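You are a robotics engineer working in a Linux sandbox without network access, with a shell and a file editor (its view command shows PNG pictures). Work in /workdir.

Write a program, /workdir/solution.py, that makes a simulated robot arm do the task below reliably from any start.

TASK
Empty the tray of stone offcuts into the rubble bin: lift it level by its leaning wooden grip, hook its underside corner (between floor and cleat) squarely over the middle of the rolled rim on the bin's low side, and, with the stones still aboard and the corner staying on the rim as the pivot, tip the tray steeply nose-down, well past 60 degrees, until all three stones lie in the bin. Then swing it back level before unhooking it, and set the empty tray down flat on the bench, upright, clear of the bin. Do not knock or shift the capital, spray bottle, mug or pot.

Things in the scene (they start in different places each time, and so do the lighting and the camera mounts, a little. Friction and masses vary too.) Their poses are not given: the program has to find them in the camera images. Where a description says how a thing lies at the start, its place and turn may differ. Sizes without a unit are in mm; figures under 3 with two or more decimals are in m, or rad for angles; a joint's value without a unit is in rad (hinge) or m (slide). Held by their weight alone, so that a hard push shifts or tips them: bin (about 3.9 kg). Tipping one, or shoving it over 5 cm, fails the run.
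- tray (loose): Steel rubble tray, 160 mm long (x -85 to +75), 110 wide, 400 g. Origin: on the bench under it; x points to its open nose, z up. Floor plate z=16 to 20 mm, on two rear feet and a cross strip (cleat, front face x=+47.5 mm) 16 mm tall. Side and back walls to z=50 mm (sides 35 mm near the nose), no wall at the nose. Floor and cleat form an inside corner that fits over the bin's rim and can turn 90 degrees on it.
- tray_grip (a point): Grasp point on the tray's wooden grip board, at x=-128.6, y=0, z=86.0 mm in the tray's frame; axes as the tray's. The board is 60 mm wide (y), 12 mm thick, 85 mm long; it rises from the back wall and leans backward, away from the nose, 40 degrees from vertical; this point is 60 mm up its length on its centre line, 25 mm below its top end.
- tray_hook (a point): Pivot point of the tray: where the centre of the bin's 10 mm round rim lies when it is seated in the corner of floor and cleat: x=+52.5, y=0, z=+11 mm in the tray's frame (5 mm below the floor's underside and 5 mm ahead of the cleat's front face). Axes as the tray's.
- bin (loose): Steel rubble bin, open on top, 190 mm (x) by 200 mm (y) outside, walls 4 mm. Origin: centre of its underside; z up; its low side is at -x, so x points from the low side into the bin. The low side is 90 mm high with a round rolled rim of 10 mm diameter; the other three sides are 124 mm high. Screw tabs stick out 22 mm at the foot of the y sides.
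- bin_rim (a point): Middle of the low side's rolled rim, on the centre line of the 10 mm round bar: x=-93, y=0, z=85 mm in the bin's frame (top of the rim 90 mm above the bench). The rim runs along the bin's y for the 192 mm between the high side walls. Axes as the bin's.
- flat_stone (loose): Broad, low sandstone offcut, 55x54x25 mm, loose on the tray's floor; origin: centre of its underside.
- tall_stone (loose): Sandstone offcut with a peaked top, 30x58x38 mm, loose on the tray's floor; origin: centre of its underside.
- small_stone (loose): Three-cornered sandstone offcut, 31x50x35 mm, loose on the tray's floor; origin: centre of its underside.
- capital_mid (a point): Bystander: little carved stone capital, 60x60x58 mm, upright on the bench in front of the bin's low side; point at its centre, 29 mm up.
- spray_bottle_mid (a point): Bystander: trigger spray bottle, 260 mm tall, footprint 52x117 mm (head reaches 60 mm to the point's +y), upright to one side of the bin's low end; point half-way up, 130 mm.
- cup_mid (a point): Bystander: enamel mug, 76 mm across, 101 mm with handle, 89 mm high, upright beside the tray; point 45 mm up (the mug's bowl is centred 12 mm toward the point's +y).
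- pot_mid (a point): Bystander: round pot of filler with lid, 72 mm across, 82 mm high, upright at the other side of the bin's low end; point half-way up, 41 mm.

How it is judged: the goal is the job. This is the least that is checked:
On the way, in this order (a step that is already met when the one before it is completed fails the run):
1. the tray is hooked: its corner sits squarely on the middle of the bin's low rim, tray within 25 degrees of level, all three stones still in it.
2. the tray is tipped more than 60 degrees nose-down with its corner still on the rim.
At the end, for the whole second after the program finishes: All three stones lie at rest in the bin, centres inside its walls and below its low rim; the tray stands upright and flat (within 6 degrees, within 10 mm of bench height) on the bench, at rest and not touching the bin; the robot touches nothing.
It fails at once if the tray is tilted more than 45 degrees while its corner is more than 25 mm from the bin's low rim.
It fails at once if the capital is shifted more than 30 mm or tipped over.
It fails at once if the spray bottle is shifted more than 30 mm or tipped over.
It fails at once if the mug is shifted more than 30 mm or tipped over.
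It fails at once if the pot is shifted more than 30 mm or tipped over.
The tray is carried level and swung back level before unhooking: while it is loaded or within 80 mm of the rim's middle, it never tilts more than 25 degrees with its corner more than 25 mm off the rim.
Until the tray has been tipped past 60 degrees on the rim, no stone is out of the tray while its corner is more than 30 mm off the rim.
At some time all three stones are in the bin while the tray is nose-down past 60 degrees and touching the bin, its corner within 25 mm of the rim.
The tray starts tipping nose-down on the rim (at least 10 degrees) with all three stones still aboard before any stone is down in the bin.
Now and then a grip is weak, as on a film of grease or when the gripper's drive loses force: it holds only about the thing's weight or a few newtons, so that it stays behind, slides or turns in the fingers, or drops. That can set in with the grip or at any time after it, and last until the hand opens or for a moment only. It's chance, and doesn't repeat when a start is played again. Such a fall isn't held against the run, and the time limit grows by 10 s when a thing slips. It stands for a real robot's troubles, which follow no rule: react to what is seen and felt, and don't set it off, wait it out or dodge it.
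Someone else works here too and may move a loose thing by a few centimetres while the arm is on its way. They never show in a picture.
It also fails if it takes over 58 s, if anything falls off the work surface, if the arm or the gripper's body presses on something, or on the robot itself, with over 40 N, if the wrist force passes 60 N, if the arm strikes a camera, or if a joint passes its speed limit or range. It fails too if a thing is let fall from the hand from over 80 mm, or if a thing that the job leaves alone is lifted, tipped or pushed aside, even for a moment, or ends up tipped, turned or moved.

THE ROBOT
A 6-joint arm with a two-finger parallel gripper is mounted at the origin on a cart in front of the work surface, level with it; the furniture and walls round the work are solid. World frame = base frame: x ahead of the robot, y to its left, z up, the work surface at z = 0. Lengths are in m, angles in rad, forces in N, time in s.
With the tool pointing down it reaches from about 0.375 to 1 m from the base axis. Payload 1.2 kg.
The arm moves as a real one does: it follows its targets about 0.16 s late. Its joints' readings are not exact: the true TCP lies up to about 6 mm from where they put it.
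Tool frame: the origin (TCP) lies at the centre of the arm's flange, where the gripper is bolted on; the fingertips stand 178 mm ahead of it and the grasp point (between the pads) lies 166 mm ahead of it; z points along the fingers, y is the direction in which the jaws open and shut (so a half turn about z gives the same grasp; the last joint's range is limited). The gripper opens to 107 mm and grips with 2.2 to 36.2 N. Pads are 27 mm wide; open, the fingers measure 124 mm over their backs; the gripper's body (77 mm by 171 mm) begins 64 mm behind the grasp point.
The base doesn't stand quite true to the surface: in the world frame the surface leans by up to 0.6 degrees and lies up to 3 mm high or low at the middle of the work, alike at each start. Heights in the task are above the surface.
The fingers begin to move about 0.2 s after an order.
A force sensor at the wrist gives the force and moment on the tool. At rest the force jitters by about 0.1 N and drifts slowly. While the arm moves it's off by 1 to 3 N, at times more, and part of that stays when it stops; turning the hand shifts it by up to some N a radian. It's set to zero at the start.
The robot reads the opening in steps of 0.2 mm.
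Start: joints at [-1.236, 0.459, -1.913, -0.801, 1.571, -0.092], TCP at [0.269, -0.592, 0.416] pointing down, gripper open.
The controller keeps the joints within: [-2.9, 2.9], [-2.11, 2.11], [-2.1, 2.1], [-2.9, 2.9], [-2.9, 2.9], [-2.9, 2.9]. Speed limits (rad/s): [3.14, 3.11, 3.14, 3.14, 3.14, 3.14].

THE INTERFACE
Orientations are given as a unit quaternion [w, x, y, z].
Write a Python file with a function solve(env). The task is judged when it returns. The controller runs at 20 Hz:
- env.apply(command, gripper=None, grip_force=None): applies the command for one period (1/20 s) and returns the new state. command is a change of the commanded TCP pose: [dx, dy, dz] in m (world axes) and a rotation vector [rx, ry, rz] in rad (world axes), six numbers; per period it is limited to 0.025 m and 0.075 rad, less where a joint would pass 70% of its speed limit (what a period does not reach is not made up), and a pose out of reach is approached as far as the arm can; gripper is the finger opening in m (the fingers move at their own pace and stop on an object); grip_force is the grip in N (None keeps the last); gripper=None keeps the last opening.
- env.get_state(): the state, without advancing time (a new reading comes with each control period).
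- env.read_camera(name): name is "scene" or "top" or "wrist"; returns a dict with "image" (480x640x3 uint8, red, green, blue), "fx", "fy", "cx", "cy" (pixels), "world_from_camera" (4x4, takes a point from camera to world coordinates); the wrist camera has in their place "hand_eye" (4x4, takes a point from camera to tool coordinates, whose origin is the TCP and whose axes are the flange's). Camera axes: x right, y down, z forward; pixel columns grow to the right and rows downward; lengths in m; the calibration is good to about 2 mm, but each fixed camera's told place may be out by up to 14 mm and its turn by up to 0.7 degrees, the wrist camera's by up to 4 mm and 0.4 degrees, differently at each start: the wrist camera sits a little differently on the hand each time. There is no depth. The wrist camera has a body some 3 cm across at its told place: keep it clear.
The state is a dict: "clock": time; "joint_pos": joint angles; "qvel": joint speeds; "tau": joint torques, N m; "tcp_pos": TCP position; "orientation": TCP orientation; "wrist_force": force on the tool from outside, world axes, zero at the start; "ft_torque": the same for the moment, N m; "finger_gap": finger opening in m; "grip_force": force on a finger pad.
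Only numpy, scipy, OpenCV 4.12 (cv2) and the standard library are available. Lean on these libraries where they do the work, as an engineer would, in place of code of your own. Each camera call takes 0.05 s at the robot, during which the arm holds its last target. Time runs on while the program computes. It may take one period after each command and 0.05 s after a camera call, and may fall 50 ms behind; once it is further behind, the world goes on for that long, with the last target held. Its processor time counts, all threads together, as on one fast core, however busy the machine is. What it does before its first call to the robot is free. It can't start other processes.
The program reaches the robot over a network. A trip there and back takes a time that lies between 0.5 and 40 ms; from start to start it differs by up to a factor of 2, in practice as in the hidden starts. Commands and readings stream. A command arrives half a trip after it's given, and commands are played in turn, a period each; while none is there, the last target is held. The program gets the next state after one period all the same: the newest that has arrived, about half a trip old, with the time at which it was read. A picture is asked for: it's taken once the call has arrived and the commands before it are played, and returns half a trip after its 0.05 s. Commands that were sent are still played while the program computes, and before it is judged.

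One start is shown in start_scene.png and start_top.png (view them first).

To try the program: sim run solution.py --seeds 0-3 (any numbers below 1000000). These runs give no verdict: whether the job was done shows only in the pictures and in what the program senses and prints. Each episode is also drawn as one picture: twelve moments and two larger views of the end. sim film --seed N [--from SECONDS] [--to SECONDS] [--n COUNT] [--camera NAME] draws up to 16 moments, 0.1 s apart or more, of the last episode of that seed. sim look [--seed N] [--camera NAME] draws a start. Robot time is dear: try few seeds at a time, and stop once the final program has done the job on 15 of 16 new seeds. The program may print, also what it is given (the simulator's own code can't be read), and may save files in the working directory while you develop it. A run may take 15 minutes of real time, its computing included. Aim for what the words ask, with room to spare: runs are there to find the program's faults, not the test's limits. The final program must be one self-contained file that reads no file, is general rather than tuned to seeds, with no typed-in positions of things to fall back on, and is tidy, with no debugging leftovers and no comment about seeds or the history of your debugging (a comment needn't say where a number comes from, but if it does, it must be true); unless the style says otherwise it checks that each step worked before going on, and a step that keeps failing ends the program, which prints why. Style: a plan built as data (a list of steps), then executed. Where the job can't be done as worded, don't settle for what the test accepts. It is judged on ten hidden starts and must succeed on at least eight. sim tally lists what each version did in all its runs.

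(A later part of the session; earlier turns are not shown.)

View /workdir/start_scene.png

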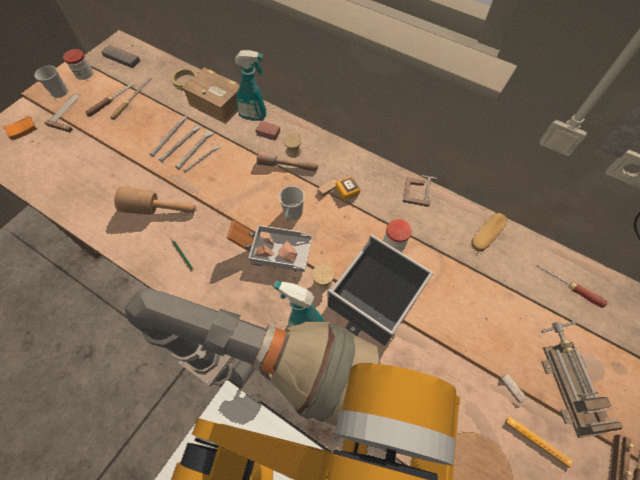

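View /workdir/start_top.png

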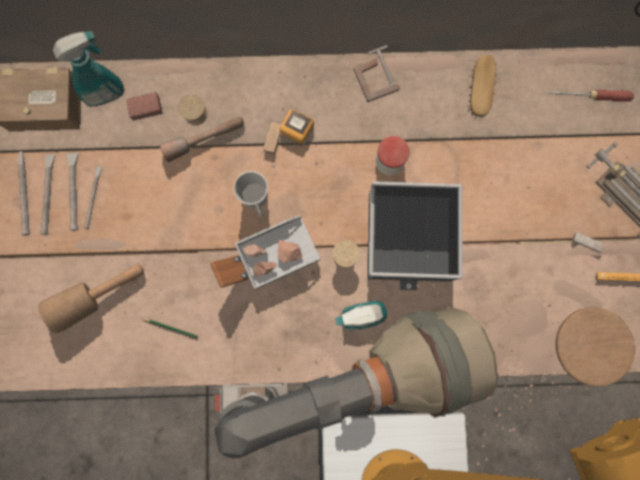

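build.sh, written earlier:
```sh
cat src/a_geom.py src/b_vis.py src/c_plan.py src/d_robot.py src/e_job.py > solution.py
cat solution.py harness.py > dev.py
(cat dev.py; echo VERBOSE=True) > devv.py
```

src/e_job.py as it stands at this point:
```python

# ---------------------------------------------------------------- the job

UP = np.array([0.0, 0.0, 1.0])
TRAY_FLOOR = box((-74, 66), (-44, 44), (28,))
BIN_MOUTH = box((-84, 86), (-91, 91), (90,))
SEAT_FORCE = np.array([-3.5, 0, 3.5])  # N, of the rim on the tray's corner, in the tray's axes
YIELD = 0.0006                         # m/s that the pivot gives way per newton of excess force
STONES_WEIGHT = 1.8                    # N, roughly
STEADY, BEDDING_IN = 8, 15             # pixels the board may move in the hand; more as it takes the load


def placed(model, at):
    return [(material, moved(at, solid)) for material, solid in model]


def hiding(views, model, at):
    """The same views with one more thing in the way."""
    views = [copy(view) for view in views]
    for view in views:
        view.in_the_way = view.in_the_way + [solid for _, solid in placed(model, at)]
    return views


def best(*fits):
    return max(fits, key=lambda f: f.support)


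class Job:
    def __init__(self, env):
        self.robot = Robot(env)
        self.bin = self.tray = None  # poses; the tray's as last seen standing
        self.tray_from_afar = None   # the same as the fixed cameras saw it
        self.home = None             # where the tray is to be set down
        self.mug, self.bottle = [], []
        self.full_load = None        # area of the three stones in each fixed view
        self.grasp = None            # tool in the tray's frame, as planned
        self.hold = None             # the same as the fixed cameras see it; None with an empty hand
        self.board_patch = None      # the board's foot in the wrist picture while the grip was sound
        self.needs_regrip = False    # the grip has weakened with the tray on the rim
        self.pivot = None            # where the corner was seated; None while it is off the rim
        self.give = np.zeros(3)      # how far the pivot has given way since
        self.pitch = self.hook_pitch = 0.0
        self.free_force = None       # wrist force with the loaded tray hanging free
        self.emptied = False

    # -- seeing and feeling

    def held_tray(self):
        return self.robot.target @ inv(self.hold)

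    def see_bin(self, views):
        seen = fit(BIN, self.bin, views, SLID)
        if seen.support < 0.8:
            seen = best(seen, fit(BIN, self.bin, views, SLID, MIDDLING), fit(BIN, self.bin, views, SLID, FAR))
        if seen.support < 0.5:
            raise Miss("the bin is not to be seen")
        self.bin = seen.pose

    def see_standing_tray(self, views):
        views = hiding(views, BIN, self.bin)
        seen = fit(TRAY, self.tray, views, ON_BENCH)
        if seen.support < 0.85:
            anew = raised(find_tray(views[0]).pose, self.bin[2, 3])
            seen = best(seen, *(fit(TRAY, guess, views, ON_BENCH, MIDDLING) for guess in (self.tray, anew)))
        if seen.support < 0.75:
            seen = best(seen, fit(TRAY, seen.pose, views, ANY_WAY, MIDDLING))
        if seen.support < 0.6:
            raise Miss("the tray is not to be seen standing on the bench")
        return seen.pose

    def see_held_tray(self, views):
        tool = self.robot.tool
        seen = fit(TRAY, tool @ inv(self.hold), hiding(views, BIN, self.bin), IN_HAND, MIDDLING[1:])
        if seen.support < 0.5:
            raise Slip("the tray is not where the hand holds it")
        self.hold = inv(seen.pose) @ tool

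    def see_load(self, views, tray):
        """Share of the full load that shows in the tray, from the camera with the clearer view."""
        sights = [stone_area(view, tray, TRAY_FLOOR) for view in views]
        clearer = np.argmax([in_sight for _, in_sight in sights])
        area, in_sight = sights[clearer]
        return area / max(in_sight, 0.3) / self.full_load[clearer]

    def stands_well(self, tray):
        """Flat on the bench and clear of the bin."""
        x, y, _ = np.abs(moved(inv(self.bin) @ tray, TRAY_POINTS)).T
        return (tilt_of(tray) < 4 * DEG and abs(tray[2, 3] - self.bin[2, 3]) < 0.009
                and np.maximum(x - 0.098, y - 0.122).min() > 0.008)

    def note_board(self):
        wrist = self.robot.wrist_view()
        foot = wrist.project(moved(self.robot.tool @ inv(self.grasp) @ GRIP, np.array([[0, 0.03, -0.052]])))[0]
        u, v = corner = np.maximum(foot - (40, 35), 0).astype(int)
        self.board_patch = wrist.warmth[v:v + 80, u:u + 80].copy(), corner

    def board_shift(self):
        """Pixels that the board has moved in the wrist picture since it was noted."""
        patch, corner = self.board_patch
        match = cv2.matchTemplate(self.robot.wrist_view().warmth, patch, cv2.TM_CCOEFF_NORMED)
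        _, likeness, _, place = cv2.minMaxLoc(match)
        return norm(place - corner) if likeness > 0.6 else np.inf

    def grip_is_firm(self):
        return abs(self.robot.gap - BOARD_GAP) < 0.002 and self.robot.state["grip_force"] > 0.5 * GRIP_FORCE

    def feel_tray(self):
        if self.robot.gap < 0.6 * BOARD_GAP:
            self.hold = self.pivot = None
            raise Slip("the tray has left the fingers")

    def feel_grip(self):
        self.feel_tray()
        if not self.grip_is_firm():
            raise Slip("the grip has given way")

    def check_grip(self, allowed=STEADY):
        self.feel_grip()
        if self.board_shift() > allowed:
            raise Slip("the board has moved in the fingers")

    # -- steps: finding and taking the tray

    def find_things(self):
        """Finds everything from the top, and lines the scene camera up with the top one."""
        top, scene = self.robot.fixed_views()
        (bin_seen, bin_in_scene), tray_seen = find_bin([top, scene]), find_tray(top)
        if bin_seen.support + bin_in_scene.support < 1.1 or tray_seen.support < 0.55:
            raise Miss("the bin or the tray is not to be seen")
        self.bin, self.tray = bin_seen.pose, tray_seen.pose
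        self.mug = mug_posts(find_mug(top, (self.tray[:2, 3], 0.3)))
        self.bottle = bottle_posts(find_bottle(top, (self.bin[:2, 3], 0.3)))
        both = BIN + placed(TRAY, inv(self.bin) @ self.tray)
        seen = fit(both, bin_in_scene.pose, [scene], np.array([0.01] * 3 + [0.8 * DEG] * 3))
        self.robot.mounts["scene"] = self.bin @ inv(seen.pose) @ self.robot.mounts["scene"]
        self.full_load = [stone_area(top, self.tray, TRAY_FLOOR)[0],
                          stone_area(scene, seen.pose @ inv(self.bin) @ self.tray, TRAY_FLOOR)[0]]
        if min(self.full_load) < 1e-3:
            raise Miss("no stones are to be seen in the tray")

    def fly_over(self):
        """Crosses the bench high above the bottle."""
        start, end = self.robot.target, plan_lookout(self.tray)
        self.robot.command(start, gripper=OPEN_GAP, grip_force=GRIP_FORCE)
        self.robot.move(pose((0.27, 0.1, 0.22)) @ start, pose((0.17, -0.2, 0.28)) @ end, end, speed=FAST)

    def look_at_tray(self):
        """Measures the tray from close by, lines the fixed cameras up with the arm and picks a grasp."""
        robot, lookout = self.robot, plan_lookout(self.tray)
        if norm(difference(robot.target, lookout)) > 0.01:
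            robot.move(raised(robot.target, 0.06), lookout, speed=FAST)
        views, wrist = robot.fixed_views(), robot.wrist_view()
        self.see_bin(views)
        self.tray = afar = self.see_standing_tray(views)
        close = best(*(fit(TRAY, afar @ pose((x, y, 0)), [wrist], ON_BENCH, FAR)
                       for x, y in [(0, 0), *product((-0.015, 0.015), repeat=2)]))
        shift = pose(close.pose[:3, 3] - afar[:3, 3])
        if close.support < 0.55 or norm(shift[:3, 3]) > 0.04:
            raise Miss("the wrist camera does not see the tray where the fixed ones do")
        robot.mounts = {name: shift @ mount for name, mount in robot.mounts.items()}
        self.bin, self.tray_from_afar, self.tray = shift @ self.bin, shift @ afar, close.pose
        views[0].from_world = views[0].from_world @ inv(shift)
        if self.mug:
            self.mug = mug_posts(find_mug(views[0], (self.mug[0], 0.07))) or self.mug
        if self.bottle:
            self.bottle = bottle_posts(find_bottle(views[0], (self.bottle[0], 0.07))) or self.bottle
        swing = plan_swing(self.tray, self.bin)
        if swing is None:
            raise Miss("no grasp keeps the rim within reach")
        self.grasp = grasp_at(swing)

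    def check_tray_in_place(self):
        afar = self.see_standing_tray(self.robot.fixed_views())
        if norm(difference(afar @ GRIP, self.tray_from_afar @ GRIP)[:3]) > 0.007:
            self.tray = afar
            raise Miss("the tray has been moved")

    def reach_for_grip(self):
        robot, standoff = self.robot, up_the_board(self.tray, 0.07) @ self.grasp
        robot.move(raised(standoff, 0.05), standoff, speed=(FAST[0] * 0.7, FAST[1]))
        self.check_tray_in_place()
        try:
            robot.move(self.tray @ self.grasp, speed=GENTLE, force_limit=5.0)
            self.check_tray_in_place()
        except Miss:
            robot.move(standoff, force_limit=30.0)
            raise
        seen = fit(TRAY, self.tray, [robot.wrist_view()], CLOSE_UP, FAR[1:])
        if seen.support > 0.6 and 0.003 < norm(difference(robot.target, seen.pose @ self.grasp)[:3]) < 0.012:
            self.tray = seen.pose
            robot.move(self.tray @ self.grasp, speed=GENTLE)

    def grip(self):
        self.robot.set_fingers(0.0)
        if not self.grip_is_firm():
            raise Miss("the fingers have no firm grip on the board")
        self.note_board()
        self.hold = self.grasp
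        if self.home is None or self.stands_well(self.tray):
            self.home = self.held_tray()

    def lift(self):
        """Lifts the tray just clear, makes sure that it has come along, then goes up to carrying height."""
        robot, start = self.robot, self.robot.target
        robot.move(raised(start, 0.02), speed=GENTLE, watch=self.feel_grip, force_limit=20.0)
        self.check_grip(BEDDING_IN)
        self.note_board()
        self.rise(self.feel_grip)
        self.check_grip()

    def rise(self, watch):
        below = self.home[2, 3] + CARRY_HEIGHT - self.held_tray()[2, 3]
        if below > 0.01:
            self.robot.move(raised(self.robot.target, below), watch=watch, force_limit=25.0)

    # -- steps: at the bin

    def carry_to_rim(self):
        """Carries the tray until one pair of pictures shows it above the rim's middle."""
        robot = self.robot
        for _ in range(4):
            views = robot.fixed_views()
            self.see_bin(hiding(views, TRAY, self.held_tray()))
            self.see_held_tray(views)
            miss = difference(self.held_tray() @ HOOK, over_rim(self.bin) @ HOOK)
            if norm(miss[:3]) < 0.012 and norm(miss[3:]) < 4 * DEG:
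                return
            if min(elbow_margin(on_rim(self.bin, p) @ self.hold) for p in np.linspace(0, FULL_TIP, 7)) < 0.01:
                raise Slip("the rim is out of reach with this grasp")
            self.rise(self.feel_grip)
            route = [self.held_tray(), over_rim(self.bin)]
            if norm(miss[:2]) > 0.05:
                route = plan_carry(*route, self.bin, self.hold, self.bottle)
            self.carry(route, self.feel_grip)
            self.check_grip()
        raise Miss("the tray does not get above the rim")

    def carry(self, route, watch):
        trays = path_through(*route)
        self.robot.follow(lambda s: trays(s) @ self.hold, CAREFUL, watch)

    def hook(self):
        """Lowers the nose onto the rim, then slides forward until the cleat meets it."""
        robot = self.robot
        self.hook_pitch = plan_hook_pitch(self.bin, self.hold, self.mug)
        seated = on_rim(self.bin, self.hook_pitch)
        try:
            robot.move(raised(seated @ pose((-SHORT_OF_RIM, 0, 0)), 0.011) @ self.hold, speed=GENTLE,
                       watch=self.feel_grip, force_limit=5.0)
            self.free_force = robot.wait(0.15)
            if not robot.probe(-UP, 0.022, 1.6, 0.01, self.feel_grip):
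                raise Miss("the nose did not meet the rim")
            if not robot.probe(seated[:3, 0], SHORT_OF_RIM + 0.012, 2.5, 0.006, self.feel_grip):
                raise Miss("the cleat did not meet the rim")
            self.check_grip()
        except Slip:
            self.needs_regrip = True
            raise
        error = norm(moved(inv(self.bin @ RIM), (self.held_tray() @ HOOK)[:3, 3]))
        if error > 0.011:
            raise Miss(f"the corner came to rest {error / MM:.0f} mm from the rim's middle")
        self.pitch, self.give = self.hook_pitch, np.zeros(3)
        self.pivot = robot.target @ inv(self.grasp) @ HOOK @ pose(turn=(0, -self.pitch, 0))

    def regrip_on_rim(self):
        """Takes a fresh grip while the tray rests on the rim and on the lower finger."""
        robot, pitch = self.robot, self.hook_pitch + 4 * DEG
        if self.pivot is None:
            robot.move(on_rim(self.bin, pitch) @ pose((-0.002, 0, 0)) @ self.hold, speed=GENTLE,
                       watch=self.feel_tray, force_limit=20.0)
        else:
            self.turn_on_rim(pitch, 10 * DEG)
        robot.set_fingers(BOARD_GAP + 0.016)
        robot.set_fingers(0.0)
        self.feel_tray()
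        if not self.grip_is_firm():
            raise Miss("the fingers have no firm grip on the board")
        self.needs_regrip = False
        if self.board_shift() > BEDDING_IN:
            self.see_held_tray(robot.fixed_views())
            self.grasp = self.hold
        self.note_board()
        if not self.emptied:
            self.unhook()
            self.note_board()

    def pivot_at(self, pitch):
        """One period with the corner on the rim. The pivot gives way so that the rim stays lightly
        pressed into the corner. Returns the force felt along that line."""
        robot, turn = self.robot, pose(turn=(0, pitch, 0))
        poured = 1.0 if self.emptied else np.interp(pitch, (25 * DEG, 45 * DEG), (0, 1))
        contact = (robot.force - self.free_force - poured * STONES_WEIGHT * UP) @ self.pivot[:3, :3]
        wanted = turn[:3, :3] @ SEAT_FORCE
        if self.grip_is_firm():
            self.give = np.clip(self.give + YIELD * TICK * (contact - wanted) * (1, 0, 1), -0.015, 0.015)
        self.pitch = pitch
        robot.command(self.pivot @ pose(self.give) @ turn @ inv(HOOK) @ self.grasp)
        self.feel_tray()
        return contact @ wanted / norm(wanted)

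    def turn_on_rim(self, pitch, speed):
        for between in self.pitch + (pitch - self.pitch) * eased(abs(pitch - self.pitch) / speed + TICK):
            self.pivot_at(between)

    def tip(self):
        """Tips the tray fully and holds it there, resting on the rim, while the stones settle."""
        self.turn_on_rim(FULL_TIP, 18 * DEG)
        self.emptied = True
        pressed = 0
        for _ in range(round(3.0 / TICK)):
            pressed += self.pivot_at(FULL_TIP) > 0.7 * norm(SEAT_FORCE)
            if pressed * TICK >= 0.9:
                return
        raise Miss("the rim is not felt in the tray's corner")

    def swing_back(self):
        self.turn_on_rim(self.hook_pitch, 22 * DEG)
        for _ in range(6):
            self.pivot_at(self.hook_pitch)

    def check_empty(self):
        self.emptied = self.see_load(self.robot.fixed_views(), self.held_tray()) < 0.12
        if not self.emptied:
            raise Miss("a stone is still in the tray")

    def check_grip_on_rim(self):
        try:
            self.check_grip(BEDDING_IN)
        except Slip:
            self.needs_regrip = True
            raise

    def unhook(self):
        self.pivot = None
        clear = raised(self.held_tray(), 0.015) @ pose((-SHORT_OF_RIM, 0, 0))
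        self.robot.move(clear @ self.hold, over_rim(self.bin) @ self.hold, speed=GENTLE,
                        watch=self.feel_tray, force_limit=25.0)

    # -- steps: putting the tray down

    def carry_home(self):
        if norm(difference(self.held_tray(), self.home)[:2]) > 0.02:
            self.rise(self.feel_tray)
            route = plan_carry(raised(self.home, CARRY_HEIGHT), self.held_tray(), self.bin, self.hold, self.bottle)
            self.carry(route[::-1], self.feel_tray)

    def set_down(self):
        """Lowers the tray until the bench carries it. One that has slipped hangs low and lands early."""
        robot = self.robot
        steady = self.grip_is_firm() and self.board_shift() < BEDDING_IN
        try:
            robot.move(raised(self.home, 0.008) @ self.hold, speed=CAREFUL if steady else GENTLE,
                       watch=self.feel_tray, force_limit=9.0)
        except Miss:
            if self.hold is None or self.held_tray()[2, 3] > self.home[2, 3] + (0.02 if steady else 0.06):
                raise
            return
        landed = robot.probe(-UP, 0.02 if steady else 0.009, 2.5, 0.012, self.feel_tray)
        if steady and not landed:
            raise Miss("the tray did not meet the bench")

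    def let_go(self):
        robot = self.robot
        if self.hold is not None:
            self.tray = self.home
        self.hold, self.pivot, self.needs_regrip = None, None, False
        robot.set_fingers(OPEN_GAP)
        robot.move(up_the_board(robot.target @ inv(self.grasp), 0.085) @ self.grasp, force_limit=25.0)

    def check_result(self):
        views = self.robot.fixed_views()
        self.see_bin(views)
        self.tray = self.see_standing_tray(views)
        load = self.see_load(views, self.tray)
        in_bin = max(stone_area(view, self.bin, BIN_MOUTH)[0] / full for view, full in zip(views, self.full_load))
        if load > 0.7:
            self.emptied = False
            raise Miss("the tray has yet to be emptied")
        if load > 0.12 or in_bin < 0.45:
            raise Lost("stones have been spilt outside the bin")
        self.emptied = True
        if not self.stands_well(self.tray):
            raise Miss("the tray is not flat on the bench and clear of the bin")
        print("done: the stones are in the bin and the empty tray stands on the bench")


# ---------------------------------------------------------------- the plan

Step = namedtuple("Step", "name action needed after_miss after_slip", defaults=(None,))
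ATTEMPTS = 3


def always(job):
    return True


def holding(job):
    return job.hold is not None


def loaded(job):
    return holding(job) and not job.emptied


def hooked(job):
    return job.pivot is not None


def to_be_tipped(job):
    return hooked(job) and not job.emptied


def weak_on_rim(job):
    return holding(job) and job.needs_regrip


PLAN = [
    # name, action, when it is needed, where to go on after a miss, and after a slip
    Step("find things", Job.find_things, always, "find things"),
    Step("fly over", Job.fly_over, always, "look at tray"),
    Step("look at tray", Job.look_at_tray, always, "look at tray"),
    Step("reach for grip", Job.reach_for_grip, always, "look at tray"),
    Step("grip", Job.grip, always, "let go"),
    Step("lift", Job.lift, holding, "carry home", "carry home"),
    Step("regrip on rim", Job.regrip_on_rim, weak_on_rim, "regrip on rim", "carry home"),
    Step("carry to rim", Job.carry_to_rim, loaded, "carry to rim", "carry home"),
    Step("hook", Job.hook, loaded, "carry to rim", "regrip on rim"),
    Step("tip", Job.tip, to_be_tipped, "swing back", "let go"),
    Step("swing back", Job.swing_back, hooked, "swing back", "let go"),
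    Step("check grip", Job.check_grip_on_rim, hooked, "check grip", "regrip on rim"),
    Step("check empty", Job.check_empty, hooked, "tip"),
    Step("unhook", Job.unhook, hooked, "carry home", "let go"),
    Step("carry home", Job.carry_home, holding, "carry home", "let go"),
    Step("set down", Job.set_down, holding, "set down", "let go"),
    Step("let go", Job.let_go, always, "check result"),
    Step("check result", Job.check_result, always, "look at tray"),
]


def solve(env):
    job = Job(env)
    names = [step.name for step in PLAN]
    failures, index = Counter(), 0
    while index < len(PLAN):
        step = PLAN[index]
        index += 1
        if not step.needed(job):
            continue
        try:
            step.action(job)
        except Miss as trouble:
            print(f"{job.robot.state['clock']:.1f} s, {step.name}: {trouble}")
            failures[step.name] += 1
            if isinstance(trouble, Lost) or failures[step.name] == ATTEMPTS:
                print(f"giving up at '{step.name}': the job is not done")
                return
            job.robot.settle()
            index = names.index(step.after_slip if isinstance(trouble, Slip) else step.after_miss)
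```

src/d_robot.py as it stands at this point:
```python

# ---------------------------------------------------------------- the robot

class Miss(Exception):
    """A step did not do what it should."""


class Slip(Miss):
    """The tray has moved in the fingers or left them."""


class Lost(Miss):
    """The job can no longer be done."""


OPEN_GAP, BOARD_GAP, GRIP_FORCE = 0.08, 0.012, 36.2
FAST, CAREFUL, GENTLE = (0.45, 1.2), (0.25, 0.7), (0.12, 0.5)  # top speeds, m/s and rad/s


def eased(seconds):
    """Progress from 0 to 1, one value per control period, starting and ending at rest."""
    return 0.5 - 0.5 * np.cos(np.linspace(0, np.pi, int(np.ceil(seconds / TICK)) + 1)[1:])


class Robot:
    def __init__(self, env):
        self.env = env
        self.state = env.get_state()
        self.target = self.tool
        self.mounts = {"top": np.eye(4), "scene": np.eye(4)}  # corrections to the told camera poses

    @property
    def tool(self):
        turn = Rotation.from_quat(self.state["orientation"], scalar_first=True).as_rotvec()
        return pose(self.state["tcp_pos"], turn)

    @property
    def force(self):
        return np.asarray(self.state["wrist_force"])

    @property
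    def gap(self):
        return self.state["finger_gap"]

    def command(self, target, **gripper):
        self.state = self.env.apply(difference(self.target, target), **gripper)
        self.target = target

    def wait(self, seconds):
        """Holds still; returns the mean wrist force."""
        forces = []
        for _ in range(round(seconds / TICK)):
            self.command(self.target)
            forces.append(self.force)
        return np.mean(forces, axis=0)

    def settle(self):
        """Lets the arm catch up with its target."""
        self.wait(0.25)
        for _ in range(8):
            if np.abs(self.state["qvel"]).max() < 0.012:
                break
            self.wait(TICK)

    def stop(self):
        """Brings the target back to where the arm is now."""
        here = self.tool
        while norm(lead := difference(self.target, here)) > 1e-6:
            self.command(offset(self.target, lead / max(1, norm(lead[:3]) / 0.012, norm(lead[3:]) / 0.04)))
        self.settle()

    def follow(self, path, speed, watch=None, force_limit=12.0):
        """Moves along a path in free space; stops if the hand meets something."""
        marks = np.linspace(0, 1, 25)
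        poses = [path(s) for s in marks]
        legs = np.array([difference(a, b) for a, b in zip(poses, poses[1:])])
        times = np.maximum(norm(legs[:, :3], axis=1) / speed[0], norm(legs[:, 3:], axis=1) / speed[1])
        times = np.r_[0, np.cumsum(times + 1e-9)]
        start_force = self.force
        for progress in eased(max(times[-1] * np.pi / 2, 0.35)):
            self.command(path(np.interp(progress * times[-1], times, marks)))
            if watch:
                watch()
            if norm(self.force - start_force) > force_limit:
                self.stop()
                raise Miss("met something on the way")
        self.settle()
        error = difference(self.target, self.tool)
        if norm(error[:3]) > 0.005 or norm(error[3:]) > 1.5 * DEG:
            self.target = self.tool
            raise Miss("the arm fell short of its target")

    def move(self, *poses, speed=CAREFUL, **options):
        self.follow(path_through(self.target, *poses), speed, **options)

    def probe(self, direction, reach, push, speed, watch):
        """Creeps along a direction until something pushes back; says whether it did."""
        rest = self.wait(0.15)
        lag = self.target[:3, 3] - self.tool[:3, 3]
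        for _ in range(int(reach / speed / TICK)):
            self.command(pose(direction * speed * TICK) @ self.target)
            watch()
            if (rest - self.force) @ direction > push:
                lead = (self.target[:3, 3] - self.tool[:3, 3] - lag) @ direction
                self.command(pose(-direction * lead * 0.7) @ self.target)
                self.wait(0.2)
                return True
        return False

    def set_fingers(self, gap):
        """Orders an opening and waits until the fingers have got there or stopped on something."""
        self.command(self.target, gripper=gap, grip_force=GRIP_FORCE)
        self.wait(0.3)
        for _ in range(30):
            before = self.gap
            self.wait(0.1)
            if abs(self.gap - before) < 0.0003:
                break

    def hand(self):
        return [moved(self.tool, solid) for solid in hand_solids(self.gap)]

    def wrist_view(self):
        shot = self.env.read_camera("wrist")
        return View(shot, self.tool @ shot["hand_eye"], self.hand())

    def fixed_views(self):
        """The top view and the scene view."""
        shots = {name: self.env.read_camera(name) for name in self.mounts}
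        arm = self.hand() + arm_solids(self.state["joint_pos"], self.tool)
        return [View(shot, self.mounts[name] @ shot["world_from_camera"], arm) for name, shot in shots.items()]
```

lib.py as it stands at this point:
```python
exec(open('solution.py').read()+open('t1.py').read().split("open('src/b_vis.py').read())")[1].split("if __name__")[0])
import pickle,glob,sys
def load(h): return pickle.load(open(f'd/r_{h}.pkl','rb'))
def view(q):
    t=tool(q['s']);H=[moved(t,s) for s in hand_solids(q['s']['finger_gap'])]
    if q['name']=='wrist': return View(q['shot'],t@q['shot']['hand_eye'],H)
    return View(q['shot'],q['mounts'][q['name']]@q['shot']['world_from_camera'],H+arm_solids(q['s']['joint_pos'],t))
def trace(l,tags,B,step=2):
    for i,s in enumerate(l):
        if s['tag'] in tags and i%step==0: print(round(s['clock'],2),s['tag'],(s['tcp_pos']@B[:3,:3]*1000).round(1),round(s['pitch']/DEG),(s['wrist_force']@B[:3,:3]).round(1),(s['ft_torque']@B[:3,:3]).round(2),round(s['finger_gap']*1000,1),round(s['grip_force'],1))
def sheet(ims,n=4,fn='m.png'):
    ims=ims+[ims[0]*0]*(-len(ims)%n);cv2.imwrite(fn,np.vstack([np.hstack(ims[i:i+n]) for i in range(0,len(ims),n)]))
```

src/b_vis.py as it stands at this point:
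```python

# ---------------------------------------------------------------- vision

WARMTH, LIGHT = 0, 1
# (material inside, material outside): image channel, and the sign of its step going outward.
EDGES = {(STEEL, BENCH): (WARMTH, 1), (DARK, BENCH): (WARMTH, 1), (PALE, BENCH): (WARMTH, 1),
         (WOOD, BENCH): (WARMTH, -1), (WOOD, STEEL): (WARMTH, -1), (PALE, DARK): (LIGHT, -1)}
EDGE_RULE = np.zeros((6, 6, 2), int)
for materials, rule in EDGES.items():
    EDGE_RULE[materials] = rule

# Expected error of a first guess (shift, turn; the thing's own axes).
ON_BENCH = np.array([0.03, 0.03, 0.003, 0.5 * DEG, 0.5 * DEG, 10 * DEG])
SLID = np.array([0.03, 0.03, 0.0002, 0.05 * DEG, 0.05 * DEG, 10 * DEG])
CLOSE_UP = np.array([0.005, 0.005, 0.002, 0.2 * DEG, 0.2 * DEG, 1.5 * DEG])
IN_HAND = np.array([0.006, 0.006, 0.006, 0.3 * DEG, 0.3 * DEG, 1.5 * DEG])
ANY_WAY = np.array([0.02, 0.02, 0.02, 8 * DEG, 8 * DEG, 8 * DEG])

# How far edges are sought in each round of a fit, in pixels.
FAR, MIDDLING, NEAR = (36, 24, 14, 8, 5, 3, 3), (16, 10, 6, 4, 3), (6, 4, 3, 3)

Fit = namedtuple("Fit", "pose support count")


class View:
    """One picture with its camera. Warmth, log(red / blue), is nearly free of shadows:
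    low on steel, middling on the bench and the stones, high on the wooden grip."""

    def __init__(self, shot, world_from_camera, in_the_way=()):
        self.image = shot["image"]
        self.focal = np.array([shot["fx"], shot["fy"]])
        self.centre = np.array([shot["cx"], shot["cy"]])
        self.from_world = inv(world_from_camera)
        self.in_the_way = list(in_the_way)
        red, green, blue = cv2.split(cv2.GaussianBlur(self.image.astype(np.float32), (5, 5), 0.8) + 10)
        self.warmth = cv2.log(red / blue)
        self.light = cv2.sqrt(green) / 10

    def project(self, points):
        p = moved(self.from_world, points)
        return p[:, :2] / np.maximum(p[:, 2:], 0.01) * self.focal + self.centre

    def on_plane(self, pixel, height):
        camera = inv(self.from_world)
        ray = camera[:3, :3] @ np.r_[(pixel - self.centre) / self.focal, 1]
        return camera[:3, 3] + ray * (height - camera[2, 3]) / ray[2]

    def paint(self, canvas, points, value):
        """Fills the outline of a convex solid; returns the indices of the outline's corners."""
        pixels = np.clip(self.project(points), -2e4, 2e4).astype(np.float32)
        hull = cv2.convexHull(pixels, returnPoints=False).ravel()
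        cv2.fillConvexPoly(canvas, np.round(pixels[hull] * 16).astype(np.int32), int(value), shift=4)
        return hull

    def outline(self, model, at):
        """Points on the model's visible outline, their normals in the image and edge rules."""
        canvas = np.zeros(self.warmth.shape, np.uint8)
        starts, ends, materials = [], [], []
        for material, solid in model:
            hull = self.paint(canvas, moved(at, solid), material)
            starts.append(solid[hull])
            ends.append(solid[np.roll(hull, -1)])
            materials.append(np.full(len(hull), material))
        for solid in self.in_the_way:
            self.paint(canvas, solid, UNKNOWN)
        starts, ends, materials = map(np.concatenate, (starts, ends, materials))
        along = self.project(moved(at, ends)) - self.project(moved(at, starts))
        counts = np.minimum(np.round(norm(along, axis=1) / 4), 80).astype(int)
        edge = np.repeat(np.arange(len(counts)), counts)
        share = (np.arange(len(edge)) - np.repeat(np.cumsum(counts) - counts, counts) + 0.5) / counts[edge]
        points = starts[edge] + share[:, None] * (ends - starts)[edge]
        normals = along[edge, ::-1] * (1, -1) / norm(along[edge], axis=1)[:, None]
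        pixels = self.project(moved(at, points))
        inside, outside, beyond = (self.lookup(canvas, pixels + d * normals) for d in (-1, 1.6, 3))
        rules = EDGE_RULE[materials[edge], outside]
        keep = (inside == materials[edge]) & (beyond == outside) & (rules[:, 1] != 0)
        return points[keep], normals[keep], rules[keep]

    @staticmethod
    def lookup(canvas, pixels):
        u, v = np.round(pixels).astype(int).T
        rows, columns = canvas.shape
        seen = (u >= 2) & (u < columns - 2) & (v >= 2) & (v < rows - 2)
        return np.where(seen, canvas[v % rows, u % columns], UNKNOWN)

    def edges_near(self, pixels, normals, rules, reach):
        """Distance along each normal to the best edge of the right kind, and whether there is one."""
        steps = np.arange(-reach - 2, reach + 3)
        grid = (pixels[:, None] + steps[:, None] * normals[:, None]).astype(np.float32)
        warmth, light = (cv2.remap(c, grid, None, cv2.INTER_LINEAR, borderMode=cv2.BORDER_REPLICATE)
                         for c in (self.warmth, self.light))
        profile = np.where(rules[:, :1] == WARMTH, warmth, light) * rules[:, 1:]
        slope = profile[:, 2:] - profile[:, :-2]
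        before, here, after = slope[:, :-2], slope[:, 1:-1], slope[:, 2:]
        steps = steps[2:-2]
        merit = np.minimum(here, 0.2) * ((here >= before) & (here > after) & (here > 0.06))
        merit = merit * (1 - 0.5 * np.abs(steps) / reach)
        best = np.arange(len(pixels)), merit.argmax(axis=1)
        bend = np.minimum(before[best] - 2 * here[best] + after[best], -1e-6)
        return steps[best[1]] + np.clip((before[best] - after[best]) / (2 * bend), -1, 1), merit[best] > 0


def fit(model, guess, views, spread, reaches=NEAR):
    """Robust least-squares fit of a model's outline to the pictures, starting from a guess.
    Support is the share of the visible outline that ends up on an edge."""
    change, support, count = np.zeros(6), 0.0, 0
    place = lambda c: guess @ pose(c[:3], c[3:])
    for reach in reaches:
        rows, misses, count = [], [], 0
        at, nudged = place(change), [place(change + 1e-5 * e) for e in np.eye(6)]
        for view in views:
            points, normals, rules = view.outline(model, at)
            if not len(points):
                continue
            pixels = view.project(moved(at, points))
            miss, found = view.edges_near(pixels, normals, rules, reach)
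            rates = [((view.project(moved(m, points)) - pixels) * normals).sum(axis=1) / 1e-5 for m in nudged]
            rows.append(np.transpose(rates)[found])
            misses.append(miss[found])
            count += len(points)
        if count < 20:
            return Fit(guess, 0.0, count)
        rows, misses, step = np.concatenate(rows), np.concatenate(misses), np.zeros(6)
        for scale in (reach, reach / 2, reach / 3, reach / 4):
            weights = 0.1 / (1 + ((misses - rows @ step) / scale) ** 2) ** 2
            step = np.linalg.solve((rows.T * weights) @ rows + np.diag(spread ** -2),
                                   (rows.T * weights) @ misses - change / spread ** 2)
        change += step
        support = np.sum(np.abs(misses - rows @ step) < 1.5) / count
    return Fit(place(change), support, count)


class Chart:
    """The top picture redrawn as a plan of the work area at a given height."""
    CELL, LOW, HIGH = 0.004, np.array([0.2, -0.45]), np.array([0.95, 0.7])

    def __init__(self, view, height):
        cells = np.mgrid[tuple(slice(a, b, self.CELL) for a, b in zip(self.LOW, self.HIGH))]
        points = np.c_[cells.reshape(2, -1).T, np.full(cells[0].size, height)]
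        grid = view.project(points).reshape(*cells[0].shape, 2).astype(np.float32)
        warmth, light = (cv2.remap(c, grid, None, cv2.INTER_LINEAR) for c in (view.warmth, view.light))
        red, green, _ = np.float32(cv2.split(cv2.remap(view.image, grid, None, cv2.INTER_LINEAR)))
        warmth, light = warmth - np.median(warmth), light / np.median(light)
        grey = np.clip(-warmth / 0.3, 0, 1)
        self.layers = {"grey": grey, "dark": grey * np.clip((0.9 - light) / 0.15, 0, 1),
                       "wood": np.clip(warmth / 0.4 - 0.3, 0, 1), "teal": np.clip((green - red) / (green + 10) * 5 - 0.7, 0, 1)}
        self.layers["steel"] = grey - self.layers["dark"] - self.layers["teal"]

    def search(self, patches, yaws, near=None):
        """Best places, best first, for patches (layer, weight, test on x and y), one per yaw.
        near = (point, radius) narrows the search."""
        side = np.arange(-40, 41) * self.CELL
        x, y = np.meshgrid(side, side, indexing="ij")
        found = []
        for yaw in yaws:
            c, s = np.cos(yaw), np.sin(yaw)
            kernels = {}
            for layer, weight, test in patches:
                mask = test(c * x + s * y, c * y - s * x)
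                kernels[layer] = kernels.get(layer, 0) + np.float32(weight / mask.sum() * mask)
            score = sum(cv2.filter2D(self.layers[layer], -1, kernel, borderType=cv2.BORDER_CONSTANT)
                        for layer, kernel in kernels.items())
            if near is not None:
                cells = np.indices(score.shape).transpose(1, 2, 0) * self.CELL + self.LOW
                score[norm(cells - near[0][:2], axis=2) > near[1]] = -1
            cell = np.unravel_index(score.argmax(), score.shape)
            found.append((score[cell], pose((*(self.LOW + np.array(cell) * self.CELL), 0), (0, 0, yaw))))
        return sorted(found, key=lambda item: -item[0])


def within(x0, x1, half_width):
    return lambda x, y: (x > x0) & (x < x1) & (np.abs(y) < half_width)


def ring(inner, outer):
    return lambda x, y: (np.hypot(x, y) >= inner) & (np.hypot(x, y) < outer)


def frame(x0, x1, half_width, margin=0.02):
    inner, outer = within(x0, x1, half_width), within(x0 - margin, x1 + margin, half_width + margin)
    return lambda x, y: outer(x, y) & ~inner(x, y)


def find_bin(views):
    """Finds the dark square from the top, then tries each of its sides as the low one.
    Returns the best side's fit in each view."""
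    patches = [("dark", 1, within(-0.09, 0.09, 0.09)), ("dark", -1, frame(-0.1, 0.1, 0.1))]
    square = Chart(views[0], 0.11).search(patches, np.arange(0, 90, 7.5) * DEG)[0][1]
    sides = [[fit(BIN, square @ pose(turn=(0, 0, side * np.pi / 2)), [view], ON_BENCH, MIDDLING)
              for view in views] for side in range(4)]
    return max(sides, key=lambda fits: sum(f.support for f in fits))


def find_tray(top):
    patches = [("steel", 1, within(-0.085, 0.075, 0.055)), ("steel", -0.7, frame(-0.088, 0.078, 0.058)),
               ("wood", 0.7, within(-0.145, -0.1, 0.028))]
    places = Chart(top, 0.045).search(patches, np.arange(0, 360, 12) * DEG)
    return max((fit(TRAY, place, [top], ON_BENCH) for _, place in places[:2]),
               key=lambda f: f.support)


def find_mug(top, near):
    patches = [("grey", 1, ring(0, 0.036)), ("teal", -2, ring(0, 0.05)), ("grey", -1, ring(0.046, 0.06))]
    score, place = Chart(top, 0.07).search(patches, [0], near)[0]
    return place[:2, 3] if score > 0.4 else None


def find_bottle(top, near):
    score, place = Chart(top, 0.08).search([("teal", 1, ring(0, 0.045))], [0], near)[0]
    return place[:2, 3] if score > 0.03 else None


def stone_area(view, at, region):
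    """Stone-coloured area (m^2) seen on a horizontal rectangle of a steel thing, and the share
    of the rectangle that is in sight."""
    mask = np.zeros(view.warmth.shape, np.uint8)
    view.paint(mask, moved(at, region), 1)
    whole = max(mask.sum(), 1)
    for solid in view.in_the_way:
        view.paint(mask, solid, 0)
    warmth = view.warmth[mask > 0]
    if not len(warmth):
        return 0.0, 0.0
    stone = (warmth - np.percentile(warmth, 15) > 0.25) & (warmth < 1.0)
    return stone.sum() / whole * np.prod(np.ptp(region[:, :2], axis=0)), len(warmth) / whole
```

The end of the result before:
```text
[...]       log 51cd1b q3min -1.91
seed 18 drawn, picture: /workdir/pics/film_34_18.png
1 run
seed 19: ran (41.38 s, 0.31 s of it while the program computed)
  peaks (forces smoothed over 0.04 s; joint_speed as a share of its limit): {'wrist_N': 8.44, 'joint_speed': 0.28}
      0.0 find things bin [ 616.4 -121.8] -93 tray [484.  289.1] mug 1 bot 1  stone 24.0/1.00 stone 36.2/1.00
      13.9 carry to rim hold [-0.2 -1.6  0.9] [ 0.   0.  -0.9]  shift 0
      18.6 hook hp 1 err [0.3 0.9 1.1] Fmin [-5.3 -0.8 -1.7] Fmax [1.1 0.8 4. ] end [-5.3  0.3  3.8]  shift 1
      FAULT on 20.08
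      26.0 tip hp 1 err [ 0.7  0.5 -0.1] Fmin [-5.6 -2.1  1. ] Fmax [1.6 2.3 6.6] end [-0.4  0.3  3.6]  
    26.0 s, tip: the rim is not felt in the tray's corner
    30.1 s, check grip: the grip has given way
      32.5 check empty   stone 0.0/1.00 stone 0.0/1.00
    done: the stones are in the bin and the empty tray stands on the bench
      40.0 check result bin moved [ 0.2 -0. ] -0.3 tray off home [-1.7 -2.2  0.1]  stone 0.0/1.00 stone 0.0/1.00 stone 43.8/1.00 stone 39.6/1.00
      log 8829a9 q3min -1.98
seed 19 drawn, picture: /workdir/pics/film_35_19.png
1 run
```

```bash
cd /workdir; python3 - <<'E'
def rep(a,b):
    global s
    assert a in s,a
    s=s.replace(a,b)
s=open('src/e_job.py').read()
rep("        self.needs_regrip = False    # the grip has weakened with the tray on the rim\n","        self.slipped = False         # the present grip is not to be trusted\n")
rep("pose((0.17, -0.2, 0.28))","pose((0.22, -0.2, 0.28))")
a=s.index("        try:\n            robot.move(raised(seated");b=s.index("        error = norm(moved(inv(self.bin @ RIM)")
s=s[:a]+'''        robot.move(raised(seated @ pose((-SHORT_OF_RIM, 0, 0)), 0.011) @ self.hold, speed=GENTLE,
                   watch=self.feel_grip, force_limit=5.0)
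        self.free_force = robot.wait(0.15)
        if not robot.probe(-UP, 0.022, 1.6, 0.01, self.feel_grip):
            raise Miss("the nose did not meet the rim")
        if not robot.probe(seated[:3, 0], SHORT_OF_RIM + 0.012, 2.5, 0.006, self.feel_grip):
            raise Miss("the cleat did not meet the rim")
        self.check_grip()
'''+s[b:]
rep('''        self.pitch, self.give = self.hook_pitch, np.zeros(3)
        self.pivot = robot.target @ inv(self.grasp) @ HOOK @ pose(turn=(0, -self.pitch, 0))
''','''        self.note_pivot(self.hook_pitch)

    def note_pivot(self, pitch):
        self.pitch, self.give = pitch, np.zeros(3)
        self.pivot = self.robot.target @ inv(self.grasp) @ HOOK @ pose(turn=(0, -pitch, 0))
''')
a=s.index("        robot, pitch = self.robot, self.hook_pitch + 4");b=s.index("    def pivot_at")
s=s[:a]+'''        robot, pitch = self.robot, self.hook_pitch + 4 * DEG
        if self.pivot is not None:
            self.turn_on_rim(pitch, 10 * DEG)
        else:
            if self.grip_is_firm():
                self.see_held_tray(robot.fixed_views())
            robot.move(on_rim(self.bin, pitch) @ pose((-0.003, 0, 0)) @ self.hold, speed=GENTLE,
                       watch=self.feel_tray, force_limit=20.0)
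        robot.set_fingers(BOARD_GAP + 0.016)
        robot.set_fingers(0.0)
        self.feel_grip()
        if self.board_shift() > BEDDING_IN:
            self.see_held_tray(robot.fixed_views())
            self.grasp = self.hold
        self.slipped = False
        if self.emptied:
            self.note_pivot(pitch)
        else:
            self.unhook()
        self.note_board()

'''+s[b:]
rep('''        try:
            self.check_grip(BEDDING_IN)
        except Slip:
            self.needs_regrip = True
            raise
''','''        self.check_grip(BEDDING_IN)
''')
rep('''            pressed += self.pivot_at(FULL_TIP) > 0.7 * norm(SEAT_FORCE)
''','''            pressed += self.pivot_at(FULL_TIP) > 0.7 * norm(SEAT_FORCE) or not self.grip_is_firm()
''')
rep("self.hold, self.pivot, self.needs_regrip = None, None, False","self.hold, self.pivot, self.slipped = None, None, False")
rep('''            self.see_held_tray(views)
            miss =''','''            self.see_held_tray(views)
            self.hook_pitch = plan_hook_pitch(self.bin, self.hold, self.mug)
            miss =''')
rep('''        robot = self.robot
        self.hook_pitch = plan_hook_pitch(self.bin, self.hold, self.mug)
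        seated = on_rim(self.bin, self.hook_pitch)''','''        robot, seated = self.robot, on_rim(self.bin, self.hook_pitch)''')
a=s.index("Step = namedtuple")
s=s[:a]+'''def always(job):
    return True


def holding(job):
    return job.hold is not None


def loaded(job):
    return holding(job) and not job.emptied and not job.slipped


def hooked(job):
    return job.pivot is not None


def to_be_tipped(job):
    return hooked(job) and not job.emptied


def slipped_at_rim(job):
    if not (holding(job) and job.slipped):
        return False
    return hooked(job) or norm(difference(job.held_tray() @ HOOK, over_rim(job.bin) @ HOOK)[:2]) < 0.016


# A step runs if it is needed. After a miss the plan goes on at the step named last; after a slip
# it goes on at AFTER_SLIP, and so either regrips on the rim or takes the tray home and starts anew.
Step = namedtuple("Step", "name action needed after_miss")
AFTER_SLIP, ATTEMPTS = "regrip on rim", 3
PLAN = [
    Step("find things", Job.find_things, always, "find things"),
    Step("fly over", Job.fly_over, always, "look at tray"),
    Step("look at tray", Job.look_at_tray, always, "look at tray"),
    Step("reach for grip", Job.reach_for_grip, always, "look at tray"),
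    Step("grip", Job.grip, always, "let go"),
    Step("lift", Job.lift, holding, "carry home"),
    Step("regrip on rim", Job.regrip_on_rim, slipped_at_rim, "regrip on rim"),
    Step("carry to rim", Job.carry_to_rim, loaded, "carry to rim"),
    Step("hook", Job.hook, loaded, "carry to rim"),
    Step("tip", Job.tip, to_be_tipped, "swing back"),
    Step("swing back", Job.swing_back, hooked, "swing back"),
    Step("check grip", Job.check_grip_on_rim, hooked, "check grip"),
    Step("check empty", Job.check_empty, hooked, "tip"),
    Step("unhook", Job.unhook, hooked, "carry home"),
    Step("carry home", Job.carry_home, holding, "carry home"),
    Step("set down", Job.set_down, holding, "set down"),
    Step("let go", Job.let_go, always, "check result"),
    Step("check result", Job.check_result, always, "look at tray"),
]


def solve(env):
    job = Job(env)
    names = [step.name for step in PLAN]
    failures, index = Counter(), 0
    while index < len(PLAN):
        step = PLAN[index]
        index += 1
        if not step.needed(job):
            continue
        try:
            step.action(job)
        except Miss as trouble:
            print(f"{job.robot.state['clock']:.1f} s, {step.name}: {trouble}")
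            failures[step.name] += 1
            if isinstance(trouble, Lost) or failures[step.name] == ATTEMPTS:
                print(f"giving up at '{step.name}': the job is not done")
                return
            job.slipped |= isinstance(trouble, Slip)
            job.robot.settle()
            index = names.index(AFTER_SLIP if isinstance(trouble, Slip) else step.after_miss)
'''
open('src/e_job.py','w').write(s)
s=open('src/d_robot.py').read()
rep('"""The tray has moved in the fingers or left them."""','"""The present grip won\'t do, as when the tray has moved in the fingers or left them."""')
open('src/d_robot.py','w').write(s)
E
sh build.sh; cat > t10.py <<'E'
exec(open('lib.py').read())
rng=np.random.default_rng(0);n=0;bad=0
for fn in sorted(glob.glob('d/r_*.pkl')):
    l,p=pickle.load(open(fn,'rb'))
    for i,q in enumerate(p):
        if q['name']!='top' or q['tag'] not in('look at tray','reach for grip','carry to rim'): continue
        V=[view(q),view(p[i+1])];j=Job.__new__(Job);j.bin=q['bin'];j.tray=q['tray']
        Vb=V if q['hold'] is None else hiding(V,TRAY,tool(q['s'])@inv(q['hold']))
        j.see_bin(Vb);B=j.bin
        for k in range(2):
            a=rng.uniform(0,6.3);r=rng.uniform(.015,.055);d=pose((r*np.cos(a),r*np.sin(a),0),(0,0,rng.uniform(-12,12)*DEG))
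            if q['tag']!='reach for grip':
                j.bin=B@d
                try: j.see_bin(Vb);e=norm(difference(j.bin@RIM,B@RIM)[:3])
                except Miss: e=9
                n+=1
                if e>.003: bad+=1;print(fn,q['tag'],'bin',round(r,3),round(e,4))
            if q['hold'] is None:
                j.bin=B;j.tray=q['tray'];T=j.see_standing_tray(V);j.tray=T@d
                try: e=norm(difference(j.see_standing_tray(V)@GRIP,T@GRIP)[:3])
                except Miss: e=9
                n+=1
                if e>.004: bad+=1;print(fn,q['tag'],'tray',round(r,3),round(e,4))
print(n,bad)
E
python3 t10.py
```

```text
d/r_685102.pkl reach for grip tray 0.054 9
d/r_75d810.pkl look at tray tray 0.051 9
d/r_8829a9.pkl reach for grip tray 0.052 9
d/r_eaf545.pkl look at tray tray 0.054 9
d/r_eaf545.pkl reach for grip tray 0.049 9
224 5
```

```bash
cd /workdir; python3 - <<'E'
def rep(a,b):
    global s
    assert a in s,a
    s=s.replace(a,b)
s=open('src/b_vis.py').read()
rep('''        self.layers["steel"] = grey - self.layers["dark"] - self.layers["teal"]
''','''        self.layers["steel"] = grey - self.layers["dark"] - self.layers["teal"]
        in_sight = cv2.remap(view.in_sight(), grid, None, cv2.INTER_NEAREST)
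        self.layers = {name: layer * in_sight for name, layer in self.layers.items()}
''')
rep('''    def outline(self''','''    def in_sight(self):
        """1 where nothing is known to be in the way, else 0."""
        mask = np.ones(self.warmth.shape, np.uint8)
        for solid in self.in_the_way:
            self.paint(mask, solid, 0)
        return mask

    def outline(self''')
rep('''    whole = max(mask.sum(), 1)
    for solid in view.in_the_way:
        view.paint(mask, solid, 0)
    warmth = view.warmth[mask > 0]
''','''    whole = max(int(mask.sum()), 1)
    warmth = view.warmth[(mask & view.in_sight()) > 0]
''')
rep('''        for solid in self.in_the_way:
            self.paint(canvas, solid, UNKNOWN)
''','''        canvas[self.in_sight() == 0] = UNKNOWN
''')
a=s.index("    def on_plane");b=s.index("    def paint");s=s[:a]+s[b:]
a=s.index("def find_tray");b=s.index("def find_mug")
s=s[:a]+'''def find_tray(views, bench_height=0.0):
    """Finds a steel rectangle with wood at one end from the top; fits the best few to all the views."""
    patches = [("steel", 1, within(-0.085, 0.075, 0.055)), ("steel", -0.7, frame(-0.088, 0.078, 0.058)),
               ("wood", 0.7, within(-0.145, -0.1, 0.028))]
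    places = Chart(views[0], 0.045).search(patches, np.arange(0, 360, 12) * DEG)
    return best(*(fit(TRAY, raised(place, bench_height), views, ON_BENCH, MIDDLING[1:]) for _, place in places[:4]))


'''+s[b:]
rep('''class Chart:''','''def best(*fits):
    return max(fits, key=lambda f: f.support)


class Chart:''')
open('src/b_vis.py','w').write(s)
s=open('src/e_job.py').read()
rep('''def best(*fits):
    return max(fits, key=lambda f: f.support)


''','')
rep('''            anew = raised(find_tray(views[0]).pose, self.bin[2, 3])
            seen = best(seen, *(fit(TRAY, guess, views, ON_BENCH, MIDDLING) for guess in (self.tray, anew)))
''','''            seen = best(seen, find_tray(views, self.bin[2, 3]),
                        *(fit(TRAY, self.tray, views, ON_BENCH, reaches) for reaches in (MIDDLING, FAR)))
''')
rep("find_tray(top)","find_tray([top])")
open('src/e_job.py','w').write(s)
E
sh build.sh; sed -i 's/range(2):/range(4):/' t10.py; python3 t10.py
cat > t11.py <<'E'
exec(open('lib.py').read())
for fn in sorted(glob.glob('d/g_*.pkl')):
    q=pickle.load(open(fn,'rb'));V=[fview(q,'top'),fview(q,'scene')]
    j=Job.__new__(Job)
    class R: mounts={'scene':np.eye(4)};fixed_views=lambda s:V
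    j.robot=R();j.find_things()
    print(round(yaw_of(j.bin)/DEG),round(yaw_of(j.tray)/DEG),moved(inv(j.tray),np.r_[j.mug[0][:2],0])[:2].round(2),moved(inv(j.bin),np.r_[j.bottle[0][:2],0])[:2].round(2),np.round(np.array(j.full_load)*1e4))
E
python3 t11.py
```

```text
448 0
-93 -56 [-0.01  0.17] [-0.09 -0.22] [33. 41.]
-94 -96 [0.02 0.16] [-0.11 -0.19] [32. 39.]
-92 -94 [0.01 0.15] [-0.11  0.16] [32. 39.]
-95 -90 [-0.04  0.16] [-0.1  -0.18] [36. 39.]
-85 -102 [-0.02  0.16] [-0.1  -0.19] [29. 38.]
-93 -77 [0.02 0.16] [-0.07 -0.18] [24. 36.]
-61 -70 [0.   0.17] [-0.11  0.16] [34. 38.]
-74 -65 [-0.01  0.17] [-0.08  0.17] [33. 42.]
-80 -91 [0.01 0.15] [-0.07  0.17] [31. 40.]
-81 -72 [-0.04  0.16] [-0.05  0.17] [30. 38.]
-92 -100 [0.02 0.16] [-0.11  0.18] [33. 39.]
-87 -54 [0.01 0.16] [-0.05  0.17] [35. 41.]
-94 -85 [-0.03  0.15] [-0.03  0.15] [33. 39.]
-92 -85 [-0.01  0.16] [-0.07  0.18] [30. 40.]
-89 -97 [-0.04  0.15] [-0.04  0.18] [30. 36.]
-82 -50 [0.01 0.15] [-0.09  0.18] [32. 41.]
```

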